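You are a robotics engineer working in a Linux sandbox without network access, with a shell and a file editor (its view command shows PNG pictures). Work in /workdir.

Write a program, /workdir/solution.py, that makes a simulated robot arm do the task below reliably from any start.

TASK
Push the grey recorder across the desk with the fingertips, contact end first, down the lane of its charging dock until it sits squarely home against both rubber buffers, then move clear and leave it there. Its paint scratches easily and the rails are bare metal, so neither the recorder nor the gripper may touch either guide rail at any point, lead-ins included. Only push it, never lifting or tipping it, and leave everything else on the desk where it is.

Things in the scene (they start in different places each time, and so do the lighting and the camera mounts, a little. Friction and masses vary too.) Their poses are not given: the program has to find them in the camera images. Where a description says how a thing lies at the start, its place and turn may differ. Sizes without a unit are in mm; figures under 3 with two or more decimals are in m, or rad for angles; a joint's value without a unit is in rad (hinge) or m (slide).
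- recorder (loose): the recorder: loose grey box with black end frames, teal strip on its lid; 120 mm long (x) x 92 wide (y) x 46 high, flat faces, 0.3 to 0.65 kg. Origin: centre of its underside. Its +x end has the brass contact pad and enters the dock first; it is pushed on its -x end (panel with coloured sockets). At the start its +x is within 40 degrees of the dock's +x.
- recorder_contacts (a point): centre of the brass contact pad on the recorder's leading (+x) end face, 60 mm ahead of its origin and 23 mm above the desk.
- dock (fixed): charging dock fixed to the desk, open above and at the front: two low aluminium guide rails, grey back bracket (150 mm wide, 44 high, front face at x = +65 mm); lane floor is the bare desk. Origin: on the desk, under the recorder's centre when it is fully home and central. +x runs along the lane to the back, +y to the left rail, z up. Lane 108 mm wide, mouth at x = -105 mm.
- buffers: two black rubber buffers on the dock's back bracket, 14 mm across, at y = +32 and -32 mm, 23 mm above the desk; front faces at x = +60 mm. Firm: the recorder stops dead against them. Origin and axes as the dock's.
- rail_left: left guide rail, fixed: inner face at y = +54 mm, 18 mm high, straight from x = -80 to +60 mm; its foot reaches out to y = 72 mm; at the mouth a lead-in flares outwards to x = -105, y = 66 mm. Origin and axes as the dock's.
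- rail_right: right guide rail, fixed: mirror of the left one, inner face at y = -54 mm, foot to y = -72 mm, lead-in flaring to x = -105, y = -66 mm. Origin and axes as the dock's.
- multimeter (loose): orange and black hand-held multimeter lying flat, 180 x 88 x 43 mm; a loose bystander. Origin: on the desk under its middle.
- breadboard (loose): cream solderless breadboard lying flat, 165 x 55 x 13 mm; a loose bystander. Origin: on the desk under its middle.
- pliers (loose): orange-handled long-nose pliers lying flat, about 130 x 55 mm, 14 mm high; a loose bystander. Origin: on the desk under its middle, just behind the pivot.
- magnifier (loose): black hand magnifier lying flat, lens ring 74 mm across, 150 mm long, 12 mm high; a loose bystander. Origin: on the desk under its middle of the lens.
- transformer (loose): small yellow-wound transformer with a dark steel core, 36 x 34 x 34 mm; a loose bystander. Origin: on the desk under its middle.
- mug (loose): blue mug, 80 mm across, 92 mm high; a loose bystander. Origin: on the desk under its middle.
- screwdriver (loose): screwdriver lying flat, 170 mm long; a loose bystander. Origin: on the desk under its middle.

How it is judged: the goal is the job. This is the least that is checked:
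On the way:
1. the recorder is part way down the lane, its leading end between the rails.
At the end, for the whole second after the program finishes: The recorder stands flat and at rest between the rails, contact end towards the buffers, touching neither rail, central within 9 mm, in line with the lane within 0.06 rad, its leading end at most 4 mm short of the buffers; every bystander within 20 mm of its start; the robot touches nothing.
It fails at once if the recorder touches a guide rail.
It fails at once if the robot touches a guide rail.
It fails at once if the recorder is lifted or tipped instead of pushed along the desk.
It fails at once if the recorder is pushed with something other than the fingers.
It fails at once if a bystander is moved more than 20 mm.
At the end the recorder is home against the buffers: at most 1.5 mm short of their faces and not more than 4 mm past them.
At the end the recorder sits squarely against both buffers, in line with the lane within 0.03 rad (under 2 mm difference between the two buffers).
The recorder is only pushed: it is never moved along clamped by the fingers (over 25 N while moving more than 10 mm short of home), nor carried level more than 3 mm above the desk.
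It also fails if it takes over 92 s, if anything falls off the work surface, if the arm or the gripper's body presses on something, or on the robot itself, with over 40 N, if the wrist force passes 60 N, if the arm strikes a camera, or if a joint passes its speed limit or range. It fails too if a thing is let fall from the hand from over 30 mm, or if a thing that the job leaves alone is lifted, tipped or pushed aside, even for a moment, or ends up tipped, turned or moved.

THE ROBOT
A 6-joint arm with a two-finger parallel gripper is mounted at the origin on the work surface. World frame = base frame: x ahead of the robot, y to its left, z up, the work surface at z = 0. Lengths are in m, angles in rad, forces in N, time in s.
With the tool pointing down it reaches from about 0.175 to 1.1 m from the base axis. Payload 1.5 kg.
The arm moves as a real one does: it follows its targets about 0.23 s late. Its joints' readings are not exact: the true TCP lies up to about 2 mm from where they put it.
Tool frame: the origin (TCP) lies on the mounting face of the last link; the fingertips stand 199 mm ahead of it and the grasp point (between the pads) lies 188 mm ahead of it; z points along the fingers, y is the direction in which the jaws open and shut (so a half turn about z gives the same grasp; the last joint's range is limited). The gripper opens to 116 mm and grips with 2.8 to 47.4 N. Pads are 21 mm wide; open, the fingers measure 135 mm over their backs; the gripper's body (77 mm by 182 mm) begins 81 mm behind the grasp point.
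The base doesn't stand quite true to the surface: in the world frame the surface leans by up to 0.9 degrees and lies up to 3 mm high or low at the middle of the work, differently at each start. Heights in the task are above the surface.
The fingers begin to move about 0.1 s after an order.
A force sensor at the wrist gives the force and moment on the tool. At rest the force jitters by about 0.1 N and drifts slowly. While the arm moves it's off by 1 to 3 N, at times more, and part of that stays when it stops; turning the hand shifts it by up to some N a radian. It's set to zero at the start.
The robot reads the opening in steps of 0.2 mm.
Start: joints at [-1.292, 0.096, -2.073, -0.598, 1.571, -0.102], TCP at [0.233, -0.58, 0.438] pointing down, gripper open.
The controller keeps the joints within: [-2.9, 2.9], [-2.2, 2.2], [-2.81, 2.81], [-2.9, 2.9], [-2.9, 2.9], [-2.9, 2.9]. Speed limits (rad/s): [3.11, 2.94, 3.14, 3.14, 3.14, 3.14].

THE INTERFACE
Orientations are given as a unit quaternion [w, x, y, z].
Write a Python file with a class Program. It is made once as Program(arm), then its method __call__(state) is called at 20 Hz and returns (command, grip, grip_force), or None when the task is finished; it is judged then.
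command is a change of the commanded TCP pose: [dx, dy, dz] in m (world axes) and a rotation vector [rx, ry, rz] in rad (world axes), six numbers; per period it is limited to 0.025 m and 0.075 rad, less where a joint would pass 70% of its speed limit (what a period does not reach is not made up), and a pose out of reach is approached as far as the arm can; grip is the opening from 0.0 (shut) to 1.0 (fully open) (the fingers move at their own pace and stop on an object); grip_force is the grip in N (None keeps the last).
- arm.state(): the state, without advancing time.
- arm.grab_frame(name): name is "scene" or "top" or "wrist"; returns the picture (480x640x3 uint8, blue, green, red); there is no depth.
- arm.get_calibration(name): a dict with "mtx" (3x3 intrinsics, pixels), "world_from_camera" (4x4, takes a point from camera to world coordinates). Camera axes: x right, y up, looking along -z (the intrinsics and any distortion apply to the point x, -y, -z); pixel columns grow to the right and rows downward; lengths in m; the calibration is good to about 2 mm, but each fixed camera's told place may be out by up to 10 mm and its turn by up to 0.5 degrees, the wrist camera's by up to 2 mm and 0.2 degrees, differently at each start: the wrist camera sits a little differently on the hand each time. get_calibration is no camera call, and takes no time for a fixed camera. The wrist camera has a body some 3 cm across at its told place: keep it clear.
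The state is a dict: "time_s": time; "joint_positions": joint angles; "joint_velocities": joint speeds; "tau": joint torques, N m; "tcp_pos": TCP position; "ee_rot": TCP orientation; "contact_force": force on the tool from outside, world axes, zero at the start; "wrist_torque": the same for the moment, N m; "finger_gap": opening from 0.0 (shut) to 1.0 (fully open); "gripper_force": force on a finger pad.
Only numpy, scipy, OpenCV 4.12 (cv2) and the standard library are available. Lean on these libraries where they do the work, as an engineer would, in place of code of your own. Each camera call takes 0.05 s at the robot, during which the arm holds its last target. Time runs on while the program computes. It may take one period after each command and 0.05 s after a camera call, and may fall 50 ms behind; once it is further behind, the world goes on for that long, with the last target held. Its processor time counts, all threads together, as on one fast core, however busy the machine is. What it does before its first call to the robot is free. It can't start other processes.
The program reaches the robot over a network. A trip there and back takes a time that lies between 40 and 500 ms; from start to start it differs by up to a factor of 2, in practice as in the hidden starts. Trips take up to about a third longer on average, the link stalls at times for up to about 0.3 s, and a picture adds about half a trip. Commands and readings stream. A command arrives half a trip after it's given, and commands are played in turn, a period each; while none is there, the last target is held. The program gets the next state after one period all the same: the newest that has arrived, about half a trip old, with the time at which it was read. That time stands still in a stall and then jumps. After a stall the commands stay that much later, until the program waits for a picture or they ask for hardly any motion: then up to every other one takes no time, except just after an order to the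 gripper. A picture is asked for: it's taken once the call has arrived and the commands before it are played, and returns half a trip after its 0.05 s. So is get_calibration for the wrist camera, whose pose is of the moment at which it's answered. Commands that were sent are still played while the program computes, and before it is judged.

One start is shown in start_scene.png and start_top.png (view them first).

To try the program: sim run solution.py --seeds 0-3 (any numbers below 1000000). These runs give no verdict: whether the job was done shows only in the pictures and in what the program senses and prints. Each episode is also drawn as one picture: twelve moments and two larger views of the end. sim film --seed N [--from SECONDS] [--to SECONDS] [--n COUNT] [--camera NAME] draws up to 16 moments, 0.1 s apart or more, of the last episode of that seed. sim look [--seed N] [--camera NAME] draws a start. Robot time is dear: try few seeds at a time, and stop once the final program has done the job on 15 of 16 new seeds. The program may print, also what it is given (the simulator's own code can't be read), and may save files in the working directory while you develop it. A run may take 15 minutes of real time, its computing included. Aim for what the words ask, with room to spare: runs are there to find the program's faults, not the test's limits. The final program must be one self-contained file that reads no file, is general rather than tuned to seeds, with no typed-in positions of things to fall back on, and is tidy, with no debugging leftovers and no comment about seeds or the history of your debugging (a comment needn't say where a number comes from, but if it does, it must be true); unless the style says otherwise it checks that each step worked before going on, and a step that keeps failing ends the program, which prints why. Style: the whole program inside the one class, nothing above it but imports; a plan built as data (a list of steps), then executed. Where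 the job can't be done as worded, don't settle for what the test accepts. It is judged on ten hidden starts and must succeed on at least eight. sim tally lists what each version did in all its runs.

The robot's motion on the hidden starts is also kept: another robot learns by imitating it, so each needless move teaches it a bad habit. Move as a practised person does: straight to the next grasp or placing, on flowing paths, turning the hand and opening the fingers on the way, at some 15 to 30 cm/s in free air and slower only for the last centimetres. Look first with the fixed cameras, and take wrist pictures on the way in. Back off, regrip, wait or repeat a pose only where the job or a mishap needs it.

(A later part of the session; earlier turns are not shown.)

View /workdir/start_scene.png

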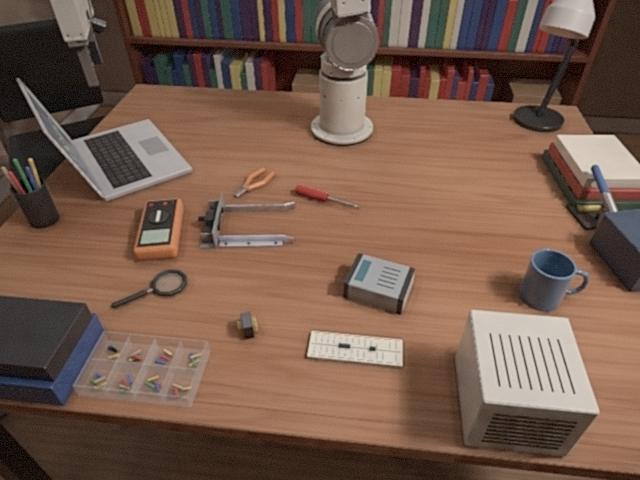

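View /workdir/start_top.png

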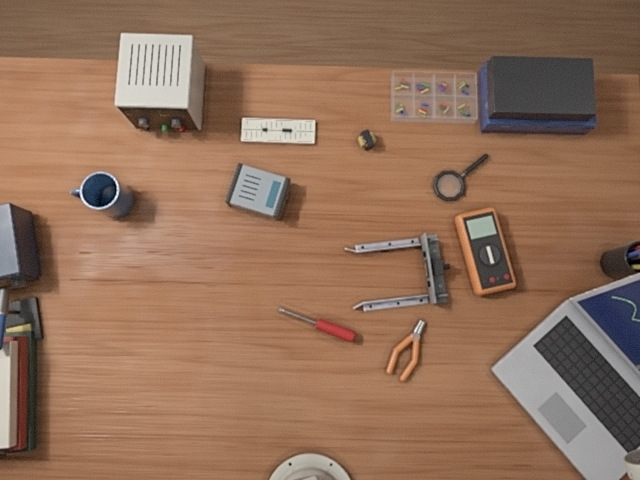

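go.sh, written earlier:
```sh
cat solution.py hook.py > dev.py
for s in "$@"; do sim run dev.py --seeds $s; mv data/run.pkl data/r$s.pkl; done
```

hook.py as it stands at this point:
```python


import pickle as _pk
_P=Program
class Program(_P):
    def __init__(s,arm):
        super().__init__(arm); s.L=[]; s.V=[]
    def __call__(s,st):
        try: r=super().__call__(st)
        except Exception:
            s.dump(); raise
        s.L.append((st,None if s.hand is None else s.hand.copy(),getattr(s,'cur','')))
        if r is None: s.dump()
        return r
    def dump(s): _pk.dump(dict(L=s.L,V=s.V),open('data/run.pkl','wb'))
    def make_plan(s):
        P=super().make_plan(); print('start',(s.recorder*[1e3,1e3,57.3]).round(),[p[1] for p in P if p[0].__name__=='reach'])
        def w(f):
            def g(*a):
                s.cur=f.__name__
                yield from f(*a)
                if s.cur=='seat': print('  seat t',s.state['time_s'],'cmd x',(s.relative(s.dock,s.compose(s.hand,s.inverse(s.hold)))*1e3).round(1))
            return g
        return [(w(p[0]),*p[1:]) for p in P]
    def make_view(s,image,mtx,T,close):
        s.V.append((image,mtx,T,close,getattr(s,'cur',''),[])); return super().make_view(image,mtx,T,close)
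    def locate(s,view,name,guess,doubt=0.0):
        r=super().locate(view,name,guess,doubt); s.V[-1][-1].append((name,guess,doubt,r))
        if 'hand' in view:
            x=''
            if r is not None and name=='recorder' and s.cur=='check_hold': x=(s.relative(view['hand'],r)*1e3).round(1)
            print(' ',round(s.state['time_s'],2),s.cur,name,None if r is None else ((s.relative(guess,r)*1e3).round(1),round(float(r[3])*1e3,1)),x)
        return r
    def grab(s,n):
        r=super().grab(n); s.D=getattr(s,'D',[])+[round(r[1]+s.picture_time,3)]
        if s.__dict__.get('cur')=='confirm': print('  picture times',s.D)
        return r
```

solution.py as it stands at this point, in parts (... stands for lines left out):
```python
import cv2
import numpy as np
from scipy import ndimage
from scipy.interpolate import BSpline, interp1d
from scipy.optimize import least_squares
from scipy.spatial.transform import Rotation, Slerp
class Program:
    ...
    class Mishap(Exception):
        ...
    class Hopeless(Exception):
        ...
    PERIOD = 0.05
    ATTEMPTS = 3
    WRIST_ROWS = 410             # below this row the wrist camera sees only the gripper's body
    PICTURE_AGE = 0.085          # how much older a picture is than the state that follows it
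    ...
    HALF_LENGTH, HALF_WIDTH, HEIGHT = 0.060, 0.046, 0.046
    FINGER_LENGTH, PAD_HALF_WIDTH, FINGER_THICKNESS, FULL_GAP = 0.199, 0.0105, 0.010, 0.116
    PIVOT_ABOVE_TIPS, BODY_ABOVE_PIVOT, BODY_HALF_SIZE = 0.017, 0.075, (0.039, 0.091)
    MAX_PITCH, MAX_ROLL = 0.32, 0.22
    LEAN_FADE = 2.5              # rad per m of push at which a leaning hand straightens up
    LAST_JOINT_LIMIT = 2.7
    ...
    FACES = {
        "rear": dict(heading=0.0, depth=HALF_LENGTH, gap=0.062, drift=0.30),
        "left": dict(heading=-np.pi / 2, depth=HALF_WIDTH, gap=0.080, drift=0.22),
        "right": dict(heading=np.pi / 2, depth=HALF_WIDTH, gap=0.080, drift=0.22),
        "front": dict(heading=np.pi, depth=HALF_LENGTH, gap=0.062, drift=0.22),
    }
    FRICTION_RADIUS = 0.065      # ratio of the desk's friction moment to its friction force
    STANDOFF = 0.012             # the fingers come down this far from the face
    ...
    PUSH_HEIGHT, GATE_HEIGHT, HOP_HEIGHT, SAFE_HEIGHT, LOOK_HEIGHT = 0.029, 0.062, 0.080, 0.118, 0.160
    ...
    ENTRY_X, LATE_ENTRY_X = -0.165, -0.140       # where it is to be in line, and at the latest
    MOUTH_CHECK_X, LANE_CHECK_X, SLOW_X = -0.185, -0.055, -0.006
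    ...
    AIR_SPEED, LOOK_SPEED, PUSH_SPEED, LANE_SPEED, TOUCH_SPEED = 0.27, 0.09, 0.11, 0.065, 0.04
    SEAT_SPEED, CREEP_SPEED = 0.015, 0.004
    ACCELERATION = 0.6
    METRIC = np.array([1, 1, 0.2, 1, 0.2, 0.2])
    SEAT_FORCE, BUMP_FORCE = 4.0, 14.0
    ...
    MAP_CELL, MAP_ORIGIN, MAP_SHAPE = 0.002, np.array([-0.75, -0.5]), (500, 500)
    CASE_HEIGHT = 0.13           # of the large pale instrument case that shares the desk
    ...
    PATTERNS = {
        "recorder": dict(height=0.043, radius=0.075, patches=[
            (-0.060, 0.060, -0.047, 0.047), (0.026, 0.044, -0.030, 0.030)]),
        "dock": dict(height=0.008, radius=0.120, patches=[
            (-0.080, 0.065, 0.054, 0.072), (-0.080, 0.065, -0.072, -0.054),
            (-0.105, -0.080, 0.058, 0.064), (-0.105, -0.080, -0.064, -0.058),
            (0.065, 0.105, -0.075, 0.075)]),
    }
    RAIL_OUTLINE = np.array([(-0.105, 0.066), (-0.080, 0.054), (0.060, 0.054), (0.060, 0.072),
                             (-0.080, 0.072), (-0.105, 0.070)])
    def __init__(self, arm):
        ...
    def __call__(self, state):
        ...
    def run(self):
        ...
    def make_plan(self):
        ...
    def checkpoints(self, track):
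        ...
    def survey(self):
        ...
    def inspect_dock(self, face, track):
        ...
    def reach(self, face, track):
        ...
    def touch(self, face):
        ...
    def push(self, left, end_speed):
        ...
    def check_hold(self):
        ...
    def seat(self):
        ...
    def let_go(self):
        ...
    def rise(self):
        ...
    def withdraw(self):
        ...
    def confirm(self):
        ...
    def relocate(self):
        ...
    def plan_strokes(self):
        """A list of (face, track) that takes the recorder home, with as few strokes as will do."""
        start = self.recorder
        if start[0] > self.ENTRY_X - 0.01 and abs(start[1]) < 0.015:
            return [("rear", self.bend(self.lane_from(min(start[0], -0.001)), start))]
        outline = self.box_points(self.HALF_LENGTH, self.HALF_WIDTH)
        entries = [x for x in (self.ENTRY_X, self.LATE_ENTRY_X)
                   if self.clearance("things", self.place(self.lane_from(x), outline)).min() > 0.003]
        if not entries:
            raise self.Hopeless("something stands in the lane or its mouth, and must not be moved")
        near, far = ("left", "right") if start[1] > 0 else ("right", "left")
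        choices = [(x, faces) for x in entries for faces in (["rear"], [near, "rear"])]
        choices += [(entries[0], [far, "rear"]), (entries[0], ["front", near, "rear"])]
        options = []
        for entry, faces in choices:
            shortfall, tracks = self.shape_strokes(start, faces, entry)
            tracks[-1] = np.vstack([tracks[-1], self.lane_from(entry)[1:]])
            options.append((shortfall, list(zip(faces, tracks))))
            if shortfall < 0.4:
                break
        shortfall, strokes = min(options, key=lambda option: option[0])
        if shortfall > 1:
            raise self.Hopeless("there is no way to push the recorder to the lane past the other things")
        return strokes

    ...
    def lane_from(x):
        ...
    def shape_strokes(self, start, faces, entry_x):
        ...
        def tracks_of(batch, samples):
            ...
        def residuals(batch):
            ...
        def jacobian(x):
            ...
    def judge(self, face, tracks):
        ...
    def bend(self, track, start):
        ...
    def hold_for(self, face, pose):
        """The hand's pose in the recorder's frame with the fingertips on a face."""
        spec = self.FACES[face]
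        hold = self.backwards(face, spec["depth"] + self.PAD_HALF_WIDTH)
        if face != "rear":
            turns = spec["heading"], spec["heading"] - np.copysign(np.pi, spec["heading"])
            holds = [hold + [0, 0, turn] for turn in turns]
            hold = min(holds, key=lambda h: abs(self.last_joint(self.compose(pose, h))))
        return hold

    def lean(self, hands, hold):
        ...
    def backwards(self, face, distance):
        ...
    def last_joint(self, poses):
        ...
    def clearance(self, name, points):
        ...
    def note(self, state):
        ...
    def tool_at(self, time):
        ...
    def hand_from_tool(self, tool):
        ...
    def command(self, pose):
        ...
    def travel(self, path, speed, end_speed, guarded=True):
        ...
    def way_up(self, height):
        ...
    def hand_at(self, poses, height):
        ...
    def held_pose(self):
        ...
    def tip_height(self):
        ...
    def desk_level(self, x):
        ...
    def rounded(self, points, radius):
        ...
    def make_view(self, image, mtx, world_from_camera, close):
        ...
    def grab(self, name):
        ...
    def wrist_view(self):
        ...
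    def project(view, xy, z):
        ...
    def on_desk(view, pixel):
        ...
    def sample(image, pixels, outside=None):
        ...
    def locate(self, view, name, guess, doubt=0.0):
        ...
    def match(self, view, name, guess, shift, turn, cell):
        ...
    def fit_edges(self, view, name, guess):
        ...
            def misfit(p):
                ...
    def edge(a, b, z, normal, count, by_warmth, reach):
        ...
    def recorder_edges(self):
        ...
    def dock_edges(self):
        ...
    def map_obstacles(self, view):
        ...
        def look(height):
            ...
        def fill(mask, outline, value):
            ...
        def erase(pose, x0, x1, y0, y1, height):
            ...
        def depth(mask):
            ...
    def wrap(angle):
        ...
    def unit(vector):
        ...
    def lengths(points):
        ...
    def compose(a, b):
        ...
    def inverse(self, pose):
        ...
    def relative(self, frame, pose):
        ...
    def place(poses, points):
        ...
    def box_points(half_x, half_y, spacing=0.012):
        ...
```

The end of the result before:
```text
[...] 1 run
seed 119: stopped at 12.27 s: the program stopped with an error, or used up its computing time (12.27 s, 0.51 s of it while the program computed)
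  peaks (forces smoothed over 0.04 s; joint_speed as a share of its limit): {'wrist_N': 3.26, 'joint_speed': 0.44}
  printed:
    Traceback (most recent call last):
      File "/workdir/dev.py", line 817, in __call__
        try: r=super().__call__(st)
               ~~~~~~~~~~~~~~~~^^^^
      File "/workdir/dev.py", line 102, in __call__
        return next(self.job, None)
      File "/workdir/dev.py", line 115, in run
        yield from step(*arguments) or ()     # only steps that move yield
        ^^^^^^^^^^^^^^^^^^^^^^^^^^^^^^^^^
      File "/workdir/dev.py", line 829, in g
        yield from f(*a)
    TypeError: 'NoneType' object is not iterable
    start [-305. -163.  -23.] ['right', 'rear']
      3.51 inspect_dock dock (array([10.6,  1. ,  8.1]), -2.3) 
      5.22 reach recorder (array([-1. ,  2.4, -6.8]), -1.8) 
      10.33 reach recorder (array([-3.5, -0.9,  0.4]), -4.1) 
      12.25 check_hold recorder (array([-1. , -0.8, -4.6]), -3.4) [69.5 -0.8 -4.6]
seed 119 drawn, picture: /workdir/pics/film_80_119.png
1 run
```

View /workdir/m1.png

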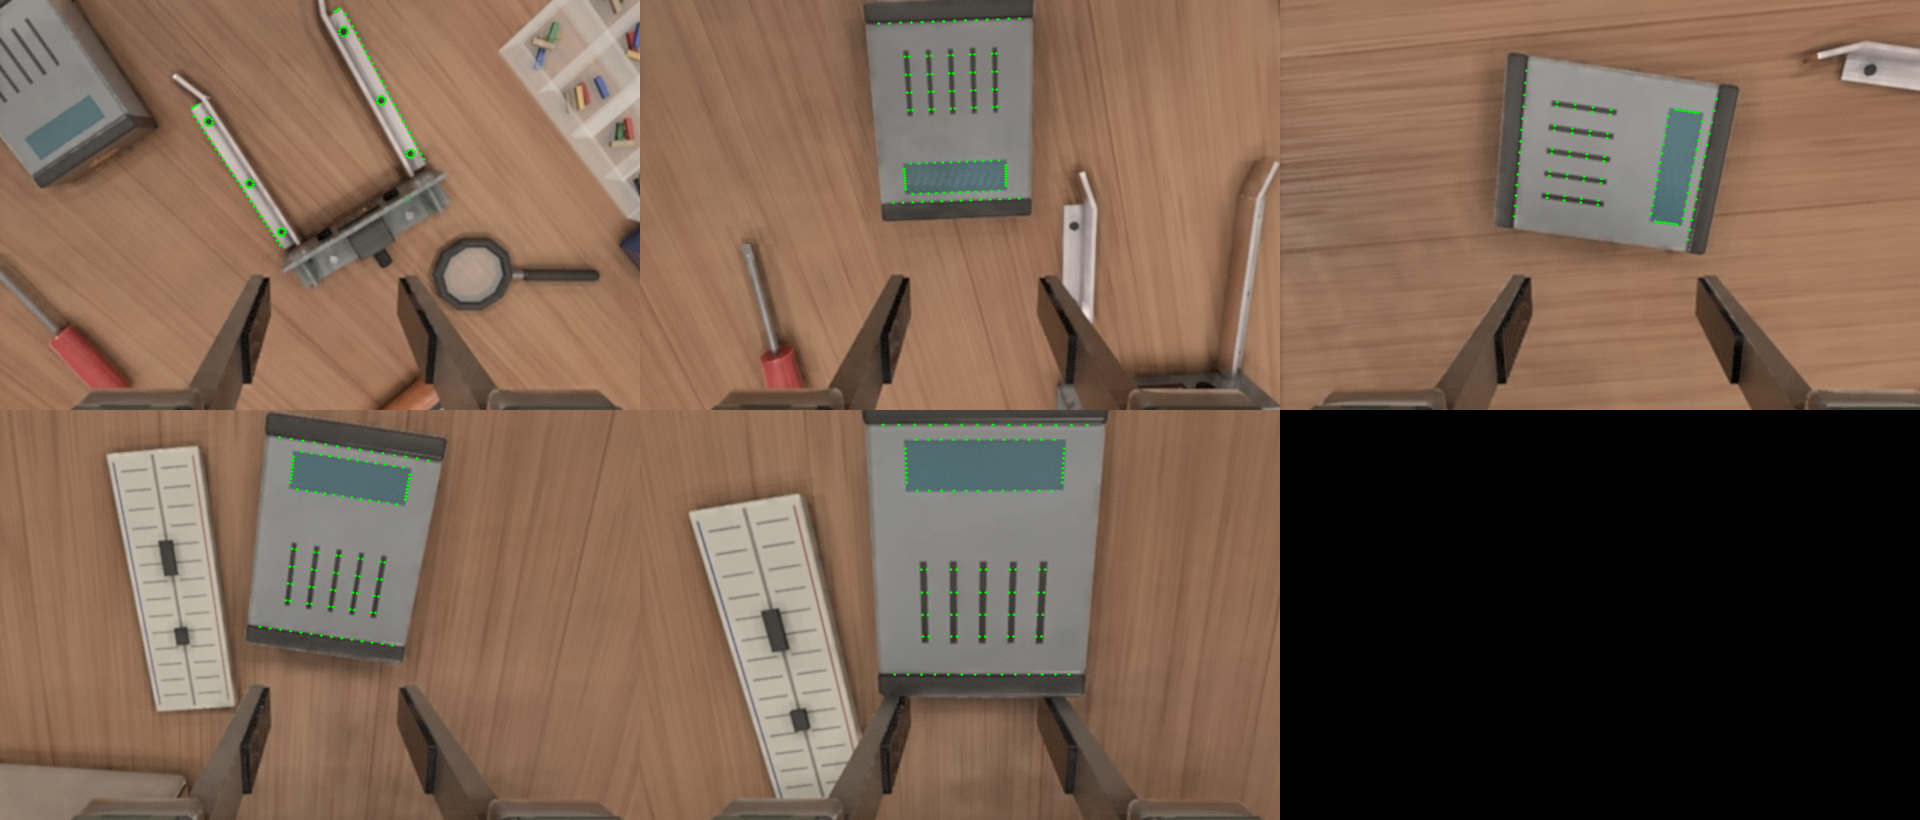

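```bash
cd /workdir; sed -i 's/yield from f(\*a)$/yield from f(*a) or ()/' hook.py; python3 - <<'E'
exec(open('ed.py').read())
between('''        """The hand's pose in the recorder's frame with''',"    def lean(",'''        """The hand's pose in the recorder's frame with the fingertips on a face. The wrist camera
        leads, unless the last joint would then be near its limit."""
        spec = self.FACES[face]
        hold = self.backwards(face, spec["depth"] + self.PAD_HALF_WIDTH) + [0, 0, spec["heading"]]
        if face != "rear" and abs(self.last_joint(self.compose(pose, hold))) > self.LAST_JOINT_LIMIT - 0.6:
            hold[2] -= np.copysign(np.pi, hold[2])
        return hold

''')
rep('''            options.append((shortfall, list(zip(faces, tracks))))
''','''            if shortfall < 1:
                options.append((shortfall + 0.15 * len(faces), list(zip(faces, tracks))))
''')
rep('''        shortfall, strokes = min(options, key=lambda option: option[0])
        if shortfall > 1:
''','''        if not options:
''')
rep("        return strokes\n","        return min(options, key=lambda option: option[0])[1]\n")
save()
E
cat solution.py | sed -n 1,470p; wc solution.py; awk 'length>115' solution.py
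```

```bash
cd /workdir; bash go.sh 139 121 119
```

```text
import cv2
import numpy as np
from scipy import ndimage
from scipy.interpolate import BSpline, interp1d
from scipy.optimize import least_squares
from scipy.spatial.transform import Rotation, Slerp


class Program:
    """Pushes the recorder into its dock with two spread fingertips.

    Two fingertips flat against a face steer the box as if it were fixed to the hand, as long as
    the push stays within their friction cone and its line of force passes between them. The
    planner looks for one such stroke on the rear face. Only where there is none does a stroke on
    a long side first bring the recorder in front of the lane (after one on the front face, if it
    starts beside a rail).

    A planar pose is (x, y, yaw). The recorder, its tracks and the obstacle maps are in the dock's
    frame. A hand pose is (x, y, yaw, z, pitch, roll) in the world, of the pivot: the point between
    the fingers that is level with the recorder's lid during a push.
    """

    class Mishap(Exception):
        """A step did not work; the job may be taken up again from where the recorder stands."""

    class Hopeless(Exception):
        """The job cannot be done."""

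    PERIOD = 0.05
    ATTEMPTS = 3
    WRIST_ROWS = 410             # below this row the wrist camera sees only the gripper's body
    PICTURE_AGE = 0.085          # how much older a picture is than the state that follows it

    # Recorder and hand.
    HALF_LENGTH, HALF_WIDTH, HEIGHT = 0.060, 0.046, 0.046
    FINGER_LENGTH, PAD_HALF_WIDTH, FINGER_THICKNESS, FULL_GAP = 0.199, 0.0105, 0.010, 0.116
    PIVOT_ABOVE_TIPS, BODY_ABOVE_PIVOT, BODY_HALF_SIZE = 0.017, 0.075, (0.039, 0.091)
    MAX_PITCH, MAX_ROLL = 0.32, 0.22
    LEAN_FADE = 2.5              # rad per m of push at which a leaning hand straightens up
    LAST_JOINT_LIMIT = 2.7

    # Faces to push on: direction of the push in the recorder's frame, distance of the face from
    # the centre, finger gap, and the sideways drift allowed per unit of advance.
    FACES = {
        "rear": dict(heading=0.0, depth=HALF_LENGTH, gap=0.062, drift=0.30),
        "left": dict(heading=-np.pi / 2, depth=HALF_WIDTH, gap=0.080, drift=0.22),
        "right": dict(heading=np.pi / 2, depth=HALF_WIDTH, gap=0.080, drift=0.22),
        "front": dict(heading=np.pi, depth=HALF_LENGTH, gap=0.062, drift=0.22),
    }
    FRICTION_RADIUS = 0.065      # ratio of the desk's friction moment to its friction force
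    STANDOFF = 0.012             # the fingers come down this far from the face

    # Fingertip heights above the desk.
    PUSH_HEIGHT, GATE_HEIGHT, HOP_HEIGHT, SAFE_HEIGHT, LOOK_HEIGHT = 0.029, 0.062, 0.080, 0.118, 0.160

    # Places of the recorder's centre along the lane.
    ENTRY_X, LATE_ENTRY_X = -0.165, -0.140       # where it is to be in line, and at the latest
    MOUTH_CHECK_X, LANE_CHECK_X, SLOW_X = -0.185, -0.055, -0.006

    # Speeds (m/s); METRIC counts a turn as its arc at 0.2 m.
    AIR_SPEED, LOOK_SPEED, PUSH_SPEED, LANE_SPEED, TOUCH_SPEED = 0.27, 0.09, 0.11, 0.065, 0.04
    SEAT_SPEED, CREEP_SPEED = 0.015, 0.004
    ACCELERATION = 0.6
    METRIC = np.array([1, 1, 0.2, 1, 0.2, 0.2])
    SEAT_FORCE, BUMP_FORCE = 4.0, 14.0

    # Obstacle maps.
    MAP_CELL, MAP_ORIGIN, MAP_SHAPE = 0.002, np.array([-0.75, -0.5]), (500, 500)
    CASE_HEIGHT = 0.13           # of the large pale instrument case that shares the desk

    # Bluish patches on the wood, as (x0, x1, y0, y1), for finding the two things.
    PATTERNS = {
        "recorder": dict(height=0.043, radius=0.075, patches=[
            (-0.060, 0.060, -0.047, 0.047), (0.026, 0.044, -0.030, 0.030)]),
        "dock": dict(height=0.008, radius=0.120, patches=[
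            (-0.080, 0.065, 0.054, 0.072), (-0.080, 0.065, -0.072, -0.054),
            (-0.105, -0.080, 0.058, 0.064), (-0.105, -0.080, -0.064, -0.058),
            (0.065, 0.105, -0.075, 0.075)]),
    }
    RAIL_OUTLINE = np.array([(-0.105, 0.066), (-0.080, 0.054), (0.060, 0.054), (0.060, 0.072),
                             (-0.080, 0.072), (-0.105, 0.070)])

    def __init__(self, arm):
        cv2.setNumThreads(1)
        self.edges = {"recorder": self.recorder_edges(), "dock": self.dock_edges()}
        self.arm = arm
        self.state = None
        self.history = []                 # the latest states
        self.picture_time = 0.15          # the shortest a picture has taken, or a usual figure
        self.wrist_mtx = self.tool_from_camera = self.wrist_zero = self.maps = None
        self.hand = None                  # commanded hand pose
        self.velocity = np.zeros(6)       # its rate of change
        self.grip = 1.0
        self.dock = self.dock_level = None            # world pose; desk height there
        self.recorder = self.start_level = None       # pose; (x, desk height) where it was met
        self.track = None                 # poses the recorder is still to pass through
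        self.hold = None                  # planar pose of the hand in the recorder's frame
        self.job = self.run()

    def __call__(self, state):
        self.note(state)
        return next(self.job, None)

    # ------------------------------------------------------------------ the plan

    def run(self):
        try:
            self.survey()
            for attempt in range(self.ATTEMPTS):
                try:
                    if attempt:
                        yield from self.withdraw()
                        self.relocate()
                    for step, *arguments in self.make_plan():
                        yield from step(*arguments) or ()     # only steps that move yield
                    print("The recorder is home.")
                    return
                except self.Mishap as mishap:
                    print(f"Mishap: {mishap}")
            yield from self.withdraw()
            raise self.Hopeless(f"{self.ATTEMPTS} attempts failed")
        except self.Hopeless as reason:
            print(f"Stopped: {reason}")

    def make_plan(self):
        """The steps from where the recorder stands to the end of the job."""
        strokes = self.plan_strokes()
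        plan = [(self.inspect_dock, *strokes[0])] if self.dock_level is None else []
        for face, track in strokes:
            plan += [(self.reach, face, track), (self.touch, face)]
            if face == "rear":
                for left in self.checkpoints(track):
                    plan += [(self.push, left, self.LANE_SPEED), (self.check_hold,)]
            else:
                plan += [(self.push, 1, 0.0), (self.let_go,)]
        return plan + [(self.seat,), (self.let_go,), (self.rise,), (self.confirm,)]

    def checkpoints(self, track):
        """Where to look during the last stroke, as numbers of track poses still to go."""
        along = self.lengths(track[:, :2])
        if track[0, 0] > self.LANE_CHECK_X - 0.025:
            return []
        lane = along[-1] + self.LANE_CHECK_X
        mouth = max(along[-1] + self.MOUTH_CHECK_X, 0.025)
        count = int(np.ceil(mouth / 0.13))
        stops = [s for s in np.linspace(0, mouth, count + 1)[1:] if s < lane - 0.03] + [lane]
        return [len(track) - np.searchsorted(along, stop) for stop in stops]

    # ------------------------------------------------------------------ the steps

    def survey(self):
        """Find the dock, the recorder and whatever else is on the desk from above."""
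        tool = self.tool_at(self.state["time_s"])
        self.hand = self.hand_from_tool(tool)
        bearing = np.arctan2(self.hand[1], self.hand[0])
        self.wrist_zero = self.state["joint_positions"][5] + self.hand[2] - bearing
        wrist = self.arm.get_calibration("wrist")
        self.wrist_mtx = wrist["mtx"]
        self.tool_from_camera = np.linalg.inv(tool) @ wrist["world_from_camera"]

        top = self.arm.get_calibration("top")
        view = self.make_view(self.grab("top")[0], top["mtx"], top["world_from_camera"], close=False)
        middle = self.on_desk(view, np.array(view["size"]) / 2)
        poses = {}
        for name in ("dock", "recorder"):
            rough = self.match(view, name, np.r_[middle, self.hand[2]], 0.5, np.pi, 0.005)
            poses[name] = None if rough is None else self.locate(view, name, rough, 0.015)
            if poses[name] is None:
                raise self.Hopeless(f"the top camera does not show the {name}")
        self.dock = poses["dock"][:3]
        self.recorder = self.relative(self.dock, poses["recorder"])
        self.maps = self.map_obstacles(view)

    def inspect_dock(self, face, track):
        """Fly over the dock on the way in and measure it with the wrist camera."""
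        self.grip = self.FACES[face]["gap"] / self.FULL_GAP
        goal = self.compose(self.dock, self.compose(track[0], self.hold_for(face, track[0])))
        before, after = (np.linalg.norm(p[:2] - self.dock[:2]) for p in (self.hand, goal))
        yaw = self.hand[2] + (goal[2] - self.hand[2]) * before / (before + after)
        over = self.compose(np.r_[self.dock[:2], yaw], [0.01 - self.tool_from_camera[0, 3], 0, 0])
        over = np.r_[over, self.LOOK_HEIGHT + self.PIVOT_ABOVE_TIPS, 0, 0]
        way = self.unit(self.unit(over[:2] - self.hand[:2]) + self.unit(goal[:2] - over[:2]))
        way = np.r_[way, 0, 0, 0, 0]
        path = self.rounded([self.hand, over - 0.08 * way, over + 0.025 * way], 0.075)
        slow = self.lengths(path[::-1, :2])[::-1] < 0.025
        yield from self.travel(path, np.where(slow, self.LOOK_SPEED, self.AIR_SPEED), self.LOOK_SPEED)
        found = self.locate(self.wrist_view(), "dock", self.dock, 0.03)
        if found is None:
            raise self.Mishap("the wrist camera does not show the dock")
        self.dock, self.dock_level = found[:3], found[3]

    def reach(self, face, track):
        """Bring the fingertips to just above a face, and see where the recorder really is."""
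        self.hold = self.hold_for(face, track[0])
        spot = self.compose(track[0], self.hold + self.backwards(face, self.STANDOFF))
        route = np.linspace(self.relative(self.dock, self.hand)[:2], spot[:2], 20)
        clear = self.clearance("tall", route).min() > 0.08
        if self.tip_height() < self.GATE_HEIGHT:
            height = self.HOP_HEIGHT if clear else self.SAFE_HEIGHT
            points = self.way_up(height)
        else:
            height = self.SAFE_HEIGHT
            points = [self.hand, self.hand + 0.5 * self.velocity]
        self.grip = self.FACES[face]["gap"] / self.FULL_GAP
        points += [self.hand_at(spot, height), self.hand_at(spot, self.GATE_HEIGHT)]
        yield from self.travel(self.rounded(points, 0.045), self.AIR_SPEED, self.LOOK_SPEED)
        found = self.locate(self.wrist_view(), "recorder", self.compose(self.dock, track[0]), 0.02)
        if found is None:
            raise self.Mishap("the recorder is not in front of the fingers")
        self.recorder = self.relative(self.dock, found)
        self.start_level = self.start_level or (min(self.recorder[0], self.ENTRY_X), found[3])
        self.track = self.bend(track, self.recorder)

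    def touch(self, face):
        """Come down beside the face and meet it."""
        spot = self.compose(self.track[0], self.hold + self.backwards(face, self.STANDOFF))
        contact = self.compose(self.track[0], self.hold)
        beside, down = (self.hand_at(spot, height) for height in (self.HEIGHT, self.PUSH_HEIGHT))
        against = np.r_[self.hand_at(contact, self.PUSH_HEIGHT)[:4], down[4:]]
        path = self.rounded([self.hand, beside, down, against], 0.008)
        yield from self.travel(path, self.LOOK_SPEED, self.TOUCH_SPEED)

    def push(self, left, end_speed):
        """Push along the track until the given number of its poses is left."""
        leg, self.track = self.track[:len(self.track) - left + 1], self.track[-left:]
        path = self.hand_at(self.compose(leg, self.hold), self.PUSH_HEIGHT)
        lean = self.hand[4:]
        for pose, advance in zip(path, np.diff(self.lengths(leg[:, :2]), prepend=0)):
            fading = lean - np.clip(lean, -self.LEAN_FADE * advance, self.LEAN_FADE * advance)
            lean = pose[4:] = np.where(np.abs(pose[4:]) > np.abs(fading), pose[4:], fading)
        in_lane = (leg[:, 0] > self.ENTRY_X) & (np.abs(leg[:, 1]) < 0.02)
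        speed = np.where(in_lane, self.LANE_SPEED, self.PUSH_SPEED)
        if end_speed == 0:                           # ease off, so that the lagging arm catches up
            speed = np.minimum(speed, 0.012 + 5 * self.lengths(leg[::-1, :2])[::-1])
        yield from self.travel(path, speed, end_speed)
        self.recorder = self.track[0]

    def check_hold(self):
        """See how the recorder sits on the fingertips and between the rails, and steer for it."""
        view = self.wrist_view()
        found = self.locate(view, "recorder", self.compose(view["hand"], self.inverse(self.hold)), 0.018)
        if found is None:
            raise self.Mishap("the recorder has left the fingertips")
        face = self.relative(view["hand"], self.compose(found, [-self.HALF_LENGTH, 0, 0]))
        if np.any(np.abs(face - [self.PAD_HALF_WIDTH, 0, 0]) > [0.007, 0.016, 0.06]):
            raise self.Mishap("the recorder has slipped on the fingertips")
        face[2] = np.clip(face[2], -0.008, 0.008)    # pushing on will square it to the fingers
        self.hold = self.inverse(self.compose(face, [self.HALF_LENGTH, 0, 0]))
        if self.recorder[0] > self.LANE_CHECK_X - 0.02:
            rails = self.locate(view, "dock", self.dock)
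            if rails is None:
                print("The rails are hard to see; keeping the earlier measurement of the dock.")
            else:
                self.dock = rails[:3]
        self.recorder = self.held_pose()
        self.track = self.bend(self.track, self.recorder)

    def seat(self):
        """Push the last stretch, ever slower, until the buffers push back."""
        left = max(np.count_nonzero(self.track[:, 0] > self.SLOW_X), 1)
        yield from self.push(left, self.SEAT_SPEED)
        lane = np.array([np.cos(self.dock[2]), np.sin(self.dock[2]), 0])
        sliding = self.state["contact_force"] @ lane
        x = self.recorder[0]
        while sliding - self.state["contact_force"] @ lane < self.SEAT_FORCE:
            if x > 0.008:
                raise self.Mishap("the buffers were not felt where they should be")
            step = self.PERIOD * (self.SEAT_SPEED if x < -0.001 else self.CREEP_SPEED)
            x += step
            yield self.command(self.hand + step * np.r_[lane, 0, 0, 0])
        self.velocity = np.zeros(6)
        self.recorder = np.zeros(3)

    def let_go(self):
        """Back off the face, level, so that the fingers do not drag the recorder up as they rise."""
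        centre = self.compose(self.dock, self.recorder)
        ahead = self.compose([0, 0, self.hand[2]], [np.sign(self.relative(self.hand, centre)[0]), 0, 0])
        off = self.hand - np.r_[ahead[:2], 0, 0, 0, 0] * self.STANDOFF
        yield from self.travel(np.array([self.hand, off]), self.TOUCH_SPEED, self.TOUCH_SPEED, guarded=False)

    def rise(self):
        """Lift the fingers clear of everything."""
        path = self.rounded(self.way_up(self.SAFE_HEIGHT), 0.02)
        yield from self.travel(path, self.AIR_SPEED, 0.0, guarded=False)

    def withdraw(self):
        """Get clear after a mishap."""
        if self.tip_height() < self.HEIGHT:
            self.velocity = np.zeros(6)
            self.recorder = self.held_pose()
            yield from self.let_go()
        if self.tip_height() < self.SAFE_HEIGHT - 0.01:
            yield from self.rise()

    def confirm(self):
        """Check in one picture that the recorder stands square against the buffers."""
        view = self.wrist_view()
        dock = self.locate(view, "dock", self.dock)
        recorder = self.locate(view, "recorder", self.dock, 0.015)
        if dock is None or recorder is None:
            raise self.Mishap("the recorder cannot be seen in the dock")
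        self.dock = dock[:3]
        x, y, yaw = self.recorder = self.relative(dock, recorder)
        print(f"Recorder in the dock: {x * 1e3:+.1f} mm along, {y * 1e3:+.1f} mm across, {yaw:+.3f} rad")
        if x < -0.0025 or abs(yaw) > 0.02:
            raise self.Mishap("the recorder is not squarely home")

    def relocate(self):
        """Find the recorder again after a mishap."""
        if self.start_level is not None:
            found = self.locate(self.wrist_view(), "recorder", self.compose(self.dock, self.recorder), 0.05)
            if found is None:
                raise self.Hopeless("the recorder is lost from sight")
            self.recorder = self.relative(self.dock, found)

    # ------------------------------------------------------------------ planning the strokes

    def plan_strokes(self):
        """A list of (face, track) that takes the recorder home, with as few strokes as will do."""
        start = self.recorder
        if start[0] > self.ENTRY_X - 0.01 and abs(start[1]) < 0.015:
            return [("rear", self.bend(self.lane_from(min(start[0], -0.001)), start))]
        outline = self.box_points(self.HALF_LENGTH, self.HALF_WIDTH)
        entries = [x for x in (self.ENTRY_X, self.LATE_ENTRY_X)
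                   if self.clearance("things", self.place(self.lane_from(x), outline)).min() > 0.003]
        if not entries:
            raise self.Hopeless("something stands in the lane or its mouth, and must not be moved")
        near, far = ("left", "right") if start[1] > 0 else ("right", "left")
        choices = [(x, faces) for x in entries for faces in (["rear"], [near, "rear"])]
        choices += [(entries[0], [far, "rear"]), (entries[0], ["front", near, "rear"])]
        options = []
        for entry, faces in choices:
            shortfall, tracks = self.shape_strokes(start, faces, entry)
            tracks[-1] = np.vstack([tracks[-1], self.lane_from(entry)[1:]])
            if shortfall < 1:
                options.append((shortfall + 0.15 * len(faces), list(zip(faces, tracks))))
            if shortfall < 0.4:
                break
        if not options:
            raise self.Hopeless("there is no way to push the recorder to the lane past the other things")
        return min(options, key=lambda option: option[0])[1]

    @staticmethod
    def lane_from(x):
        return np.linspace([x, 0, 0], [0, 0, 0], int(-x / 0.002) + 2)

    def shape_strokes(self, start, faces, entry_x):
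        """Optimise one spline per face from the start to the lane's entry.

        Returns the shortfall (0 keeps every wanted margin, 1 uses one up) and the tracks.
        """
        count, scale = 7, np.array([1, 1, 1 / self.FRICTION_RADIUS])
        knots = np.r_[0, 0, 0, np.linspace(0, 1, count - 2), 1, 1, 1]
        back = min(start[0], entry_x - 0.06)
        ends = dict(front=[back, *start[1:]], left=[back, 0, 0], right=[back, 0, 0], rear=[entry_x, 0, 0])
        stops = [start] + [ends[face] for face in faces]
        guess = np.vstack([np.linspace(a, b, count)[1:] for a, b in zip(stops, stops[1:])])
        free = np.ones(guess.shape, bool)
        free[-1], free[-2, 1:] = False, False        # the last spline ends along the lane
        guess[-2, 1:] = 0

        def tracks_of(batch, samples):
            points = np.repeat(guess[None] / scale, len(batch), 0)
            points[:, free] = batch
            points = np.concatenate([np.tile(start, (len(batch), 1, 1)), points * scale], 1)
            basis = BSpline.design_matrix(np.linspace(0, 1, samples), knots, 3).toarray()
            return [basis @ points[:, k * (count - 1):][:, :count] for k in range(len(faces))]

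        def residuals(batch):
            parts = []
            for face, track in zip(faces, tracks_of(batch, 20)):
                moves, slips, lacks = self.judge(face, track)
                effort = 1.5 if face == "rear" else 1.0
                parts += [moves * [0.12, 0.2 * effort, 0.2 * effort], np.diff(moves, axis=1) * 0.4,
                          slips * 6, lacks * 0.008]
            return np.hstack([part.reshape(len(batch), -1) for part in parts])

        def jacobian(x):
            values = residuals(np.vstack([x, x + 1e-5 * np.eye(len(x))]))
            return (values[1:] - values[0]).T / 1e-5

        best = least_squares(lambda x: residuals(x[None])[0], (guess / scale)[free], jacobian,
                             x_scale=0.02, ftol=1e-3, gtol=None, max_nfev=60).x[None]
        tracks = tracks_of(best, 120)
        verdicts = [self.judge(face, track) for face, track in zip(faces, tracks)]
        shortfall = max(max(slips.sum() / 0.005, lacks.max()) for _, slips, lacks in verdicts)
        return shortfall, [track[0] for track in tracks]

    def judge(self, face, tracks):
        """For a batch of tracks: the moves in the face's frame, by how much they overtax the
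        fingertips (m), and what share of each safety margin is used up."""
        spec, radius = self.FACES[face], self.FRICTION_RADIUS
        steps = np.diff(tracks, axis=1)
        heading = tracks[:, :-1, 2] + steps[..., 2] / 2 + spec["heading"]
        ahead = steps[..., 0] * np.cos(heading) + steps[..., 1] * np.sin(heading)
        aside = steps[..., 1] * np.cos(heading) - steps[..., 0] * np.sin(heading)
        moment = spec["depth"] * aside + radius ** 2 * steps[..., 2]
        moves = np.stack([ahead, aside, radius * steps[..., 2]], -1)
        slips = np.stack([np.abs(aside) - spec["drift"] * ahead,
                          (np.abs(moment) - spec["gap"] / 2 * ahead) / spec["depth"]], -1)

        hold = self.hold_for(face, tracks[0, 0])
        landing = self.compose(tracks[:, :1], hold + self.backwards(face, self.STANDOFF))
        hands = np.concatenate([landing, self.compose(tracks[:, 1:], hold)], 1)
        box = self.place(tracks, self.box_points(self.HALF_LENGTH, self.HALF_WIDTH))
        fingers = self.place(hands, self.box_points(self.PAD_HALF_WIDTH, spec["gap"] / 2 + self.FINGER_THICKNESS))
        shift = np.pad(self.BODY_ABOVE_PIVOT * self.lean(hands, hold), [(0, 0), (0, 0), (0, 1)])
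        body = self.place(self.compose(hands, shift), self.box_points(*self.BODY_HALF_SIZE, spacing=0.03))
        funnel = np.interp(tracks[..., 0], [self.ENTRY_X, self.LATE_ENTRY_X], [0.017, 0.006])
        funnel = np.where(np.abs(tracks[..., 1]) < 0.03, funnel, 0.017)
        lacks = []
        for name, points, wanted, least in (("things", box, 0.018, 0.003), ("rails", box, funnel, 0.55 * funnel),
                                            ("tall", fingers, 0.018, 0.003), ("high", body, 0.012, 0.0)):
            room = self.clearance(name, points).min(-1)
            if points is box:                        # where it stands now is close enough
                room += np.maximum(wanted - room[:, :1], 0) * np.exp(-self.lengths(tracks[0, :, :2]) / 0.02)
            lacks.append((wanted - room) / (wanted - least))
        lacks.append((np.abs(self.last_joint(hands)) - self.LAST_JOINT_LIMIT) / 0.1)
        return moves, np.maximum(slips, 0), np.maximum(np.stack(lacks, -1), 0)

    def bend(self, track, start):
        """Shift the beginning of a track onto the recorder's real pose, and check the result."""
        along = self.lengths(track[:, :2])
        error = start - track[0]
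        length = along[-1]
        if np.allclose(track[-1], 0):                # be back on course before the lane narrows
            length = min(max(length - 0.135, 0.045), max(length + self.SLOW_X, 0.002))
        share = np.clip(along / length, 0, 1)
        bent = track + np.outer(0.5 + 0.5 * np.cos(np.pi * share), error)
        box = self.place(bent, self.box_points(self.HALF_LENGTH, self.HALF_WIDTH))
        if np.linalg.norm(error[:2]) > 0.004 + 0.2 * length or abs(error[2]) > 0.04 + 2 * length:
            raise self.Mishap("the recorder is too far off its track")
        if self.clearance("rails", box).min() < 0.0025:
            raise self.Mishap("the recorder would come too close to a rail")
        return bent

    def hold_for(self, face, pose):
        """The hand's pose in the recorder's frame with the fingertips on a face. The wrist camera
        leads, unless the last joint would then be near its limit."""
        spec = self.FACES[face]
        hold = self.backwards(face, spec["depth"] + self.PAD_HALF_WIDTH) + [0, 0, spec["heading"]]
        if face != "rear" and abs(self.last_joint(self.compose(pose, hold))) > self.LAST_JOINT_LIMIT - 0.6:
            hold[2] -= np.copysign(np.pi, hold[2])
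        return hold

    def lean(self, hands, hold):
        """Lean, along the hand's x and y, that keeps the gripper's body off high things.
        The hand may lean sideways or over the recorder, which leaves the contact where it is."""
        body = self.place(hands, self.box_points(*self.BODY_HALF_SIZE, spacing=0.03))
        need = np.maximum(0.016 - self.clearance("high", body).min(-1), 0) / self.BODY_ABOVE_PIVOT
        around = self.clearance("high", self.place(hands, 0.03 * np.vstack([np.eye(2), -np.eye(2)])))
        away = (around[..., :2] - around[..., 2:]) / 0.06
        pitch = np.copysign(self.MAX_PITCH, self.inverse(hold)[0])
        return np.clip(need[..., None] * away, [min(pitch, 0), -self.MAX_ROLL], [max(pitch, 0), self.MAX_ROLL])

    def backwards(self, face, distance):
        heading = self.FACES[face]["heading"]
        return -distance * np.array([np.cos(heading), np.sin(heading), 0])

    def last_joint(self, poses):
        """About where the last joint stands with the hand at poses given in the dock's frame."""
        world = self.compose(self.dock, poses)
        return self.wrist_zero + np.arctan2(world[..., 1], world[..., 0]) - world[..., 2]

    def clearance(self, name, points):
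        cells = (points - self.MAP_ORIGIN) / self.MAP_CELL
        return ndimage.map_coordinates(self.maps[name], np.moveaxis(cells, -1, 0), order=1, mode="nearest")

    # ------------------------------------------------------------------ moving

  807  5032 44441 solution.py
```

```text
seed 139: ran (21.77 s, 1.14 s of it while the program computed)
  peaks (forces smoothed over 0.04 s; joint_speed as a share of its limit): {'wrist_N': 7.71, 'joint_speed': 0.45}
  printed:
    start [-143. -146.   -1.] ['front', 'right', 'rear']
      4.67 inspect_dock dock (array([-2.7, -9.6,  5.5]), -0.9) 
      5.95 reach recorder (array([-2. ,  2.1, -4.7]), -0.8) 
      9.73 reach recorder (array([0.8, 2.5, 6.4]), -2.4) 
      13.91 reach recorder (array([ 3. , -0.5, 11.8]), -3.3) 
      15.03 check_hold recorder (array([ 0. , -2.6,  0.1]), -2.0) [70.5 -2.6  0.1]
      17.37 check_hold recorder (array([ 0. , -2.4, -0.2]), -2.8) [70.6 -5.  -0.1]
      17.37 check_hold dock (array([-1.3,  1.2,  0.8]), -1.4) 
      seat t 19.2167 cmd x [2.3 0.  0. ]
      picture times [0.133, 0.125, 0.125, 0.133, 0.125, 0.125, 0.133, 0.125]
      20.44 confirm dock (array([ 0.7, -0.5,  0.7]), -3.2) 
      20.44 confirm recorder (array([ 0.5, -0.2, -1.8]), -5.9) 
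    Recorder in the dock: -0.2 mm along, +0.3 mm across, -0.003 rad
    The recorder is home.
seed 139 drawn, picture: /workdir/pics/film_81_139.png
1 run
seed 121: ran (16.94 s, 0.39 s of it while the program computed)
  peaks (forces smoothed over 0.04 s; joint_speed as a share of its limit): {'wrist_N': 10.05, 'joint_speed': 0.24}
  printed:
    start [-301.  226.  -26.] ['rear']
      3.04 inspect_dock dock (array([-4.5,  7.9, 12.1]), -0.6) 
      5.05 reach recorder (array([1.2, 1.6, 3.5]), -1.1) 
      7.22 check_hold recorder (array([ 2.3, -2.5,  0.2]), -2.4) [72.8 -2.5  0.2]
      8.28 check_hold recorder (array([0.1, 0.9, 1.1]), -2.4) [72.9 -1.6  1.3]
      10.35 check_hold recorder (array([-0.1, -0.1, -1.7]), -2.3) [72.8 -1.7 -0.4]
      12.66 check_hold recorder (array([ 0. , -0.3,  0.2]), -2.8) [72.8 -2.  -0.1]
      12.66 check_hold dock (array([-1.8,  1.2, -0.9]), -1.1) 
      seat t 14.4083 cmd x [1.9 0.  0. ]
      picture times [0.108, 0.117, 0.108, 0.117, 0.117, 0.117, 0.108, 0.117]
      15.62 confirm dock (array([ 1.3, -0.1,  0.6]), -2.2) 
      15.62 confirm recorder (array([ 1.2,  0.4, -0.6]), -5.4) 
    Recorder in the dock: -0.1 mm along, +0.4 mm across, -0.001 rad
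    The recorder is home.
seed 121 drawn, picture: /workdir/pics/film_82_121.png
1 run
seed 119: ran (18.84 s, 0.51 s of it while the program computed)
  peaks (forces smoothed over 0.04 s; joint_speed as a share of its limit): {'wrist_N': 10.98, 'joint_speed': 0.44}
  printed:
    start [-305. -163.  -23.] ['right', 'rear']
      3.51 inspect_dock dock (array([10.6,  1. ,  8.1]), -2.3) 
      5.22 reach recorder (array([-1. ,  2.4, -6.8]), -1.8) 
      10.33 reach recorder (array([-3.5, -0.9,  0.3]), -4.1) 
      12.25 check_hold recorder (array([-1. , -0.8, -4.6]), -3.4) [69.5 -0.8 -4.6]
      14.62 check_hold recorder (array([-0. ,  0.3, -0.1]), -4.2) [69.5 -0.4 -4.7]
      14.62 check_hold dock (array([-1.3,  1.3,  0.2]), -2.8) 
      seat t 16.3167 cmd x [1.7 0.  0. ]
      picture times [0.108, 0.117, 0.108, 0.117, 0.117, 0.117, 0.108]
      17.52 confirm dock (array([ 0.1, -0.4,  0.7]), -4.4) 
      17.52 confirm recorder (array([ 0. , -0.2, -2. ]), -7.5) 
    Recorder in the dock: -0.0 mm along, +0.1 mm across, -0.003 rad
    The recorder is home.
seed 119 drawn, picture: /workdir/pics/film_83_119.png
1 run
```

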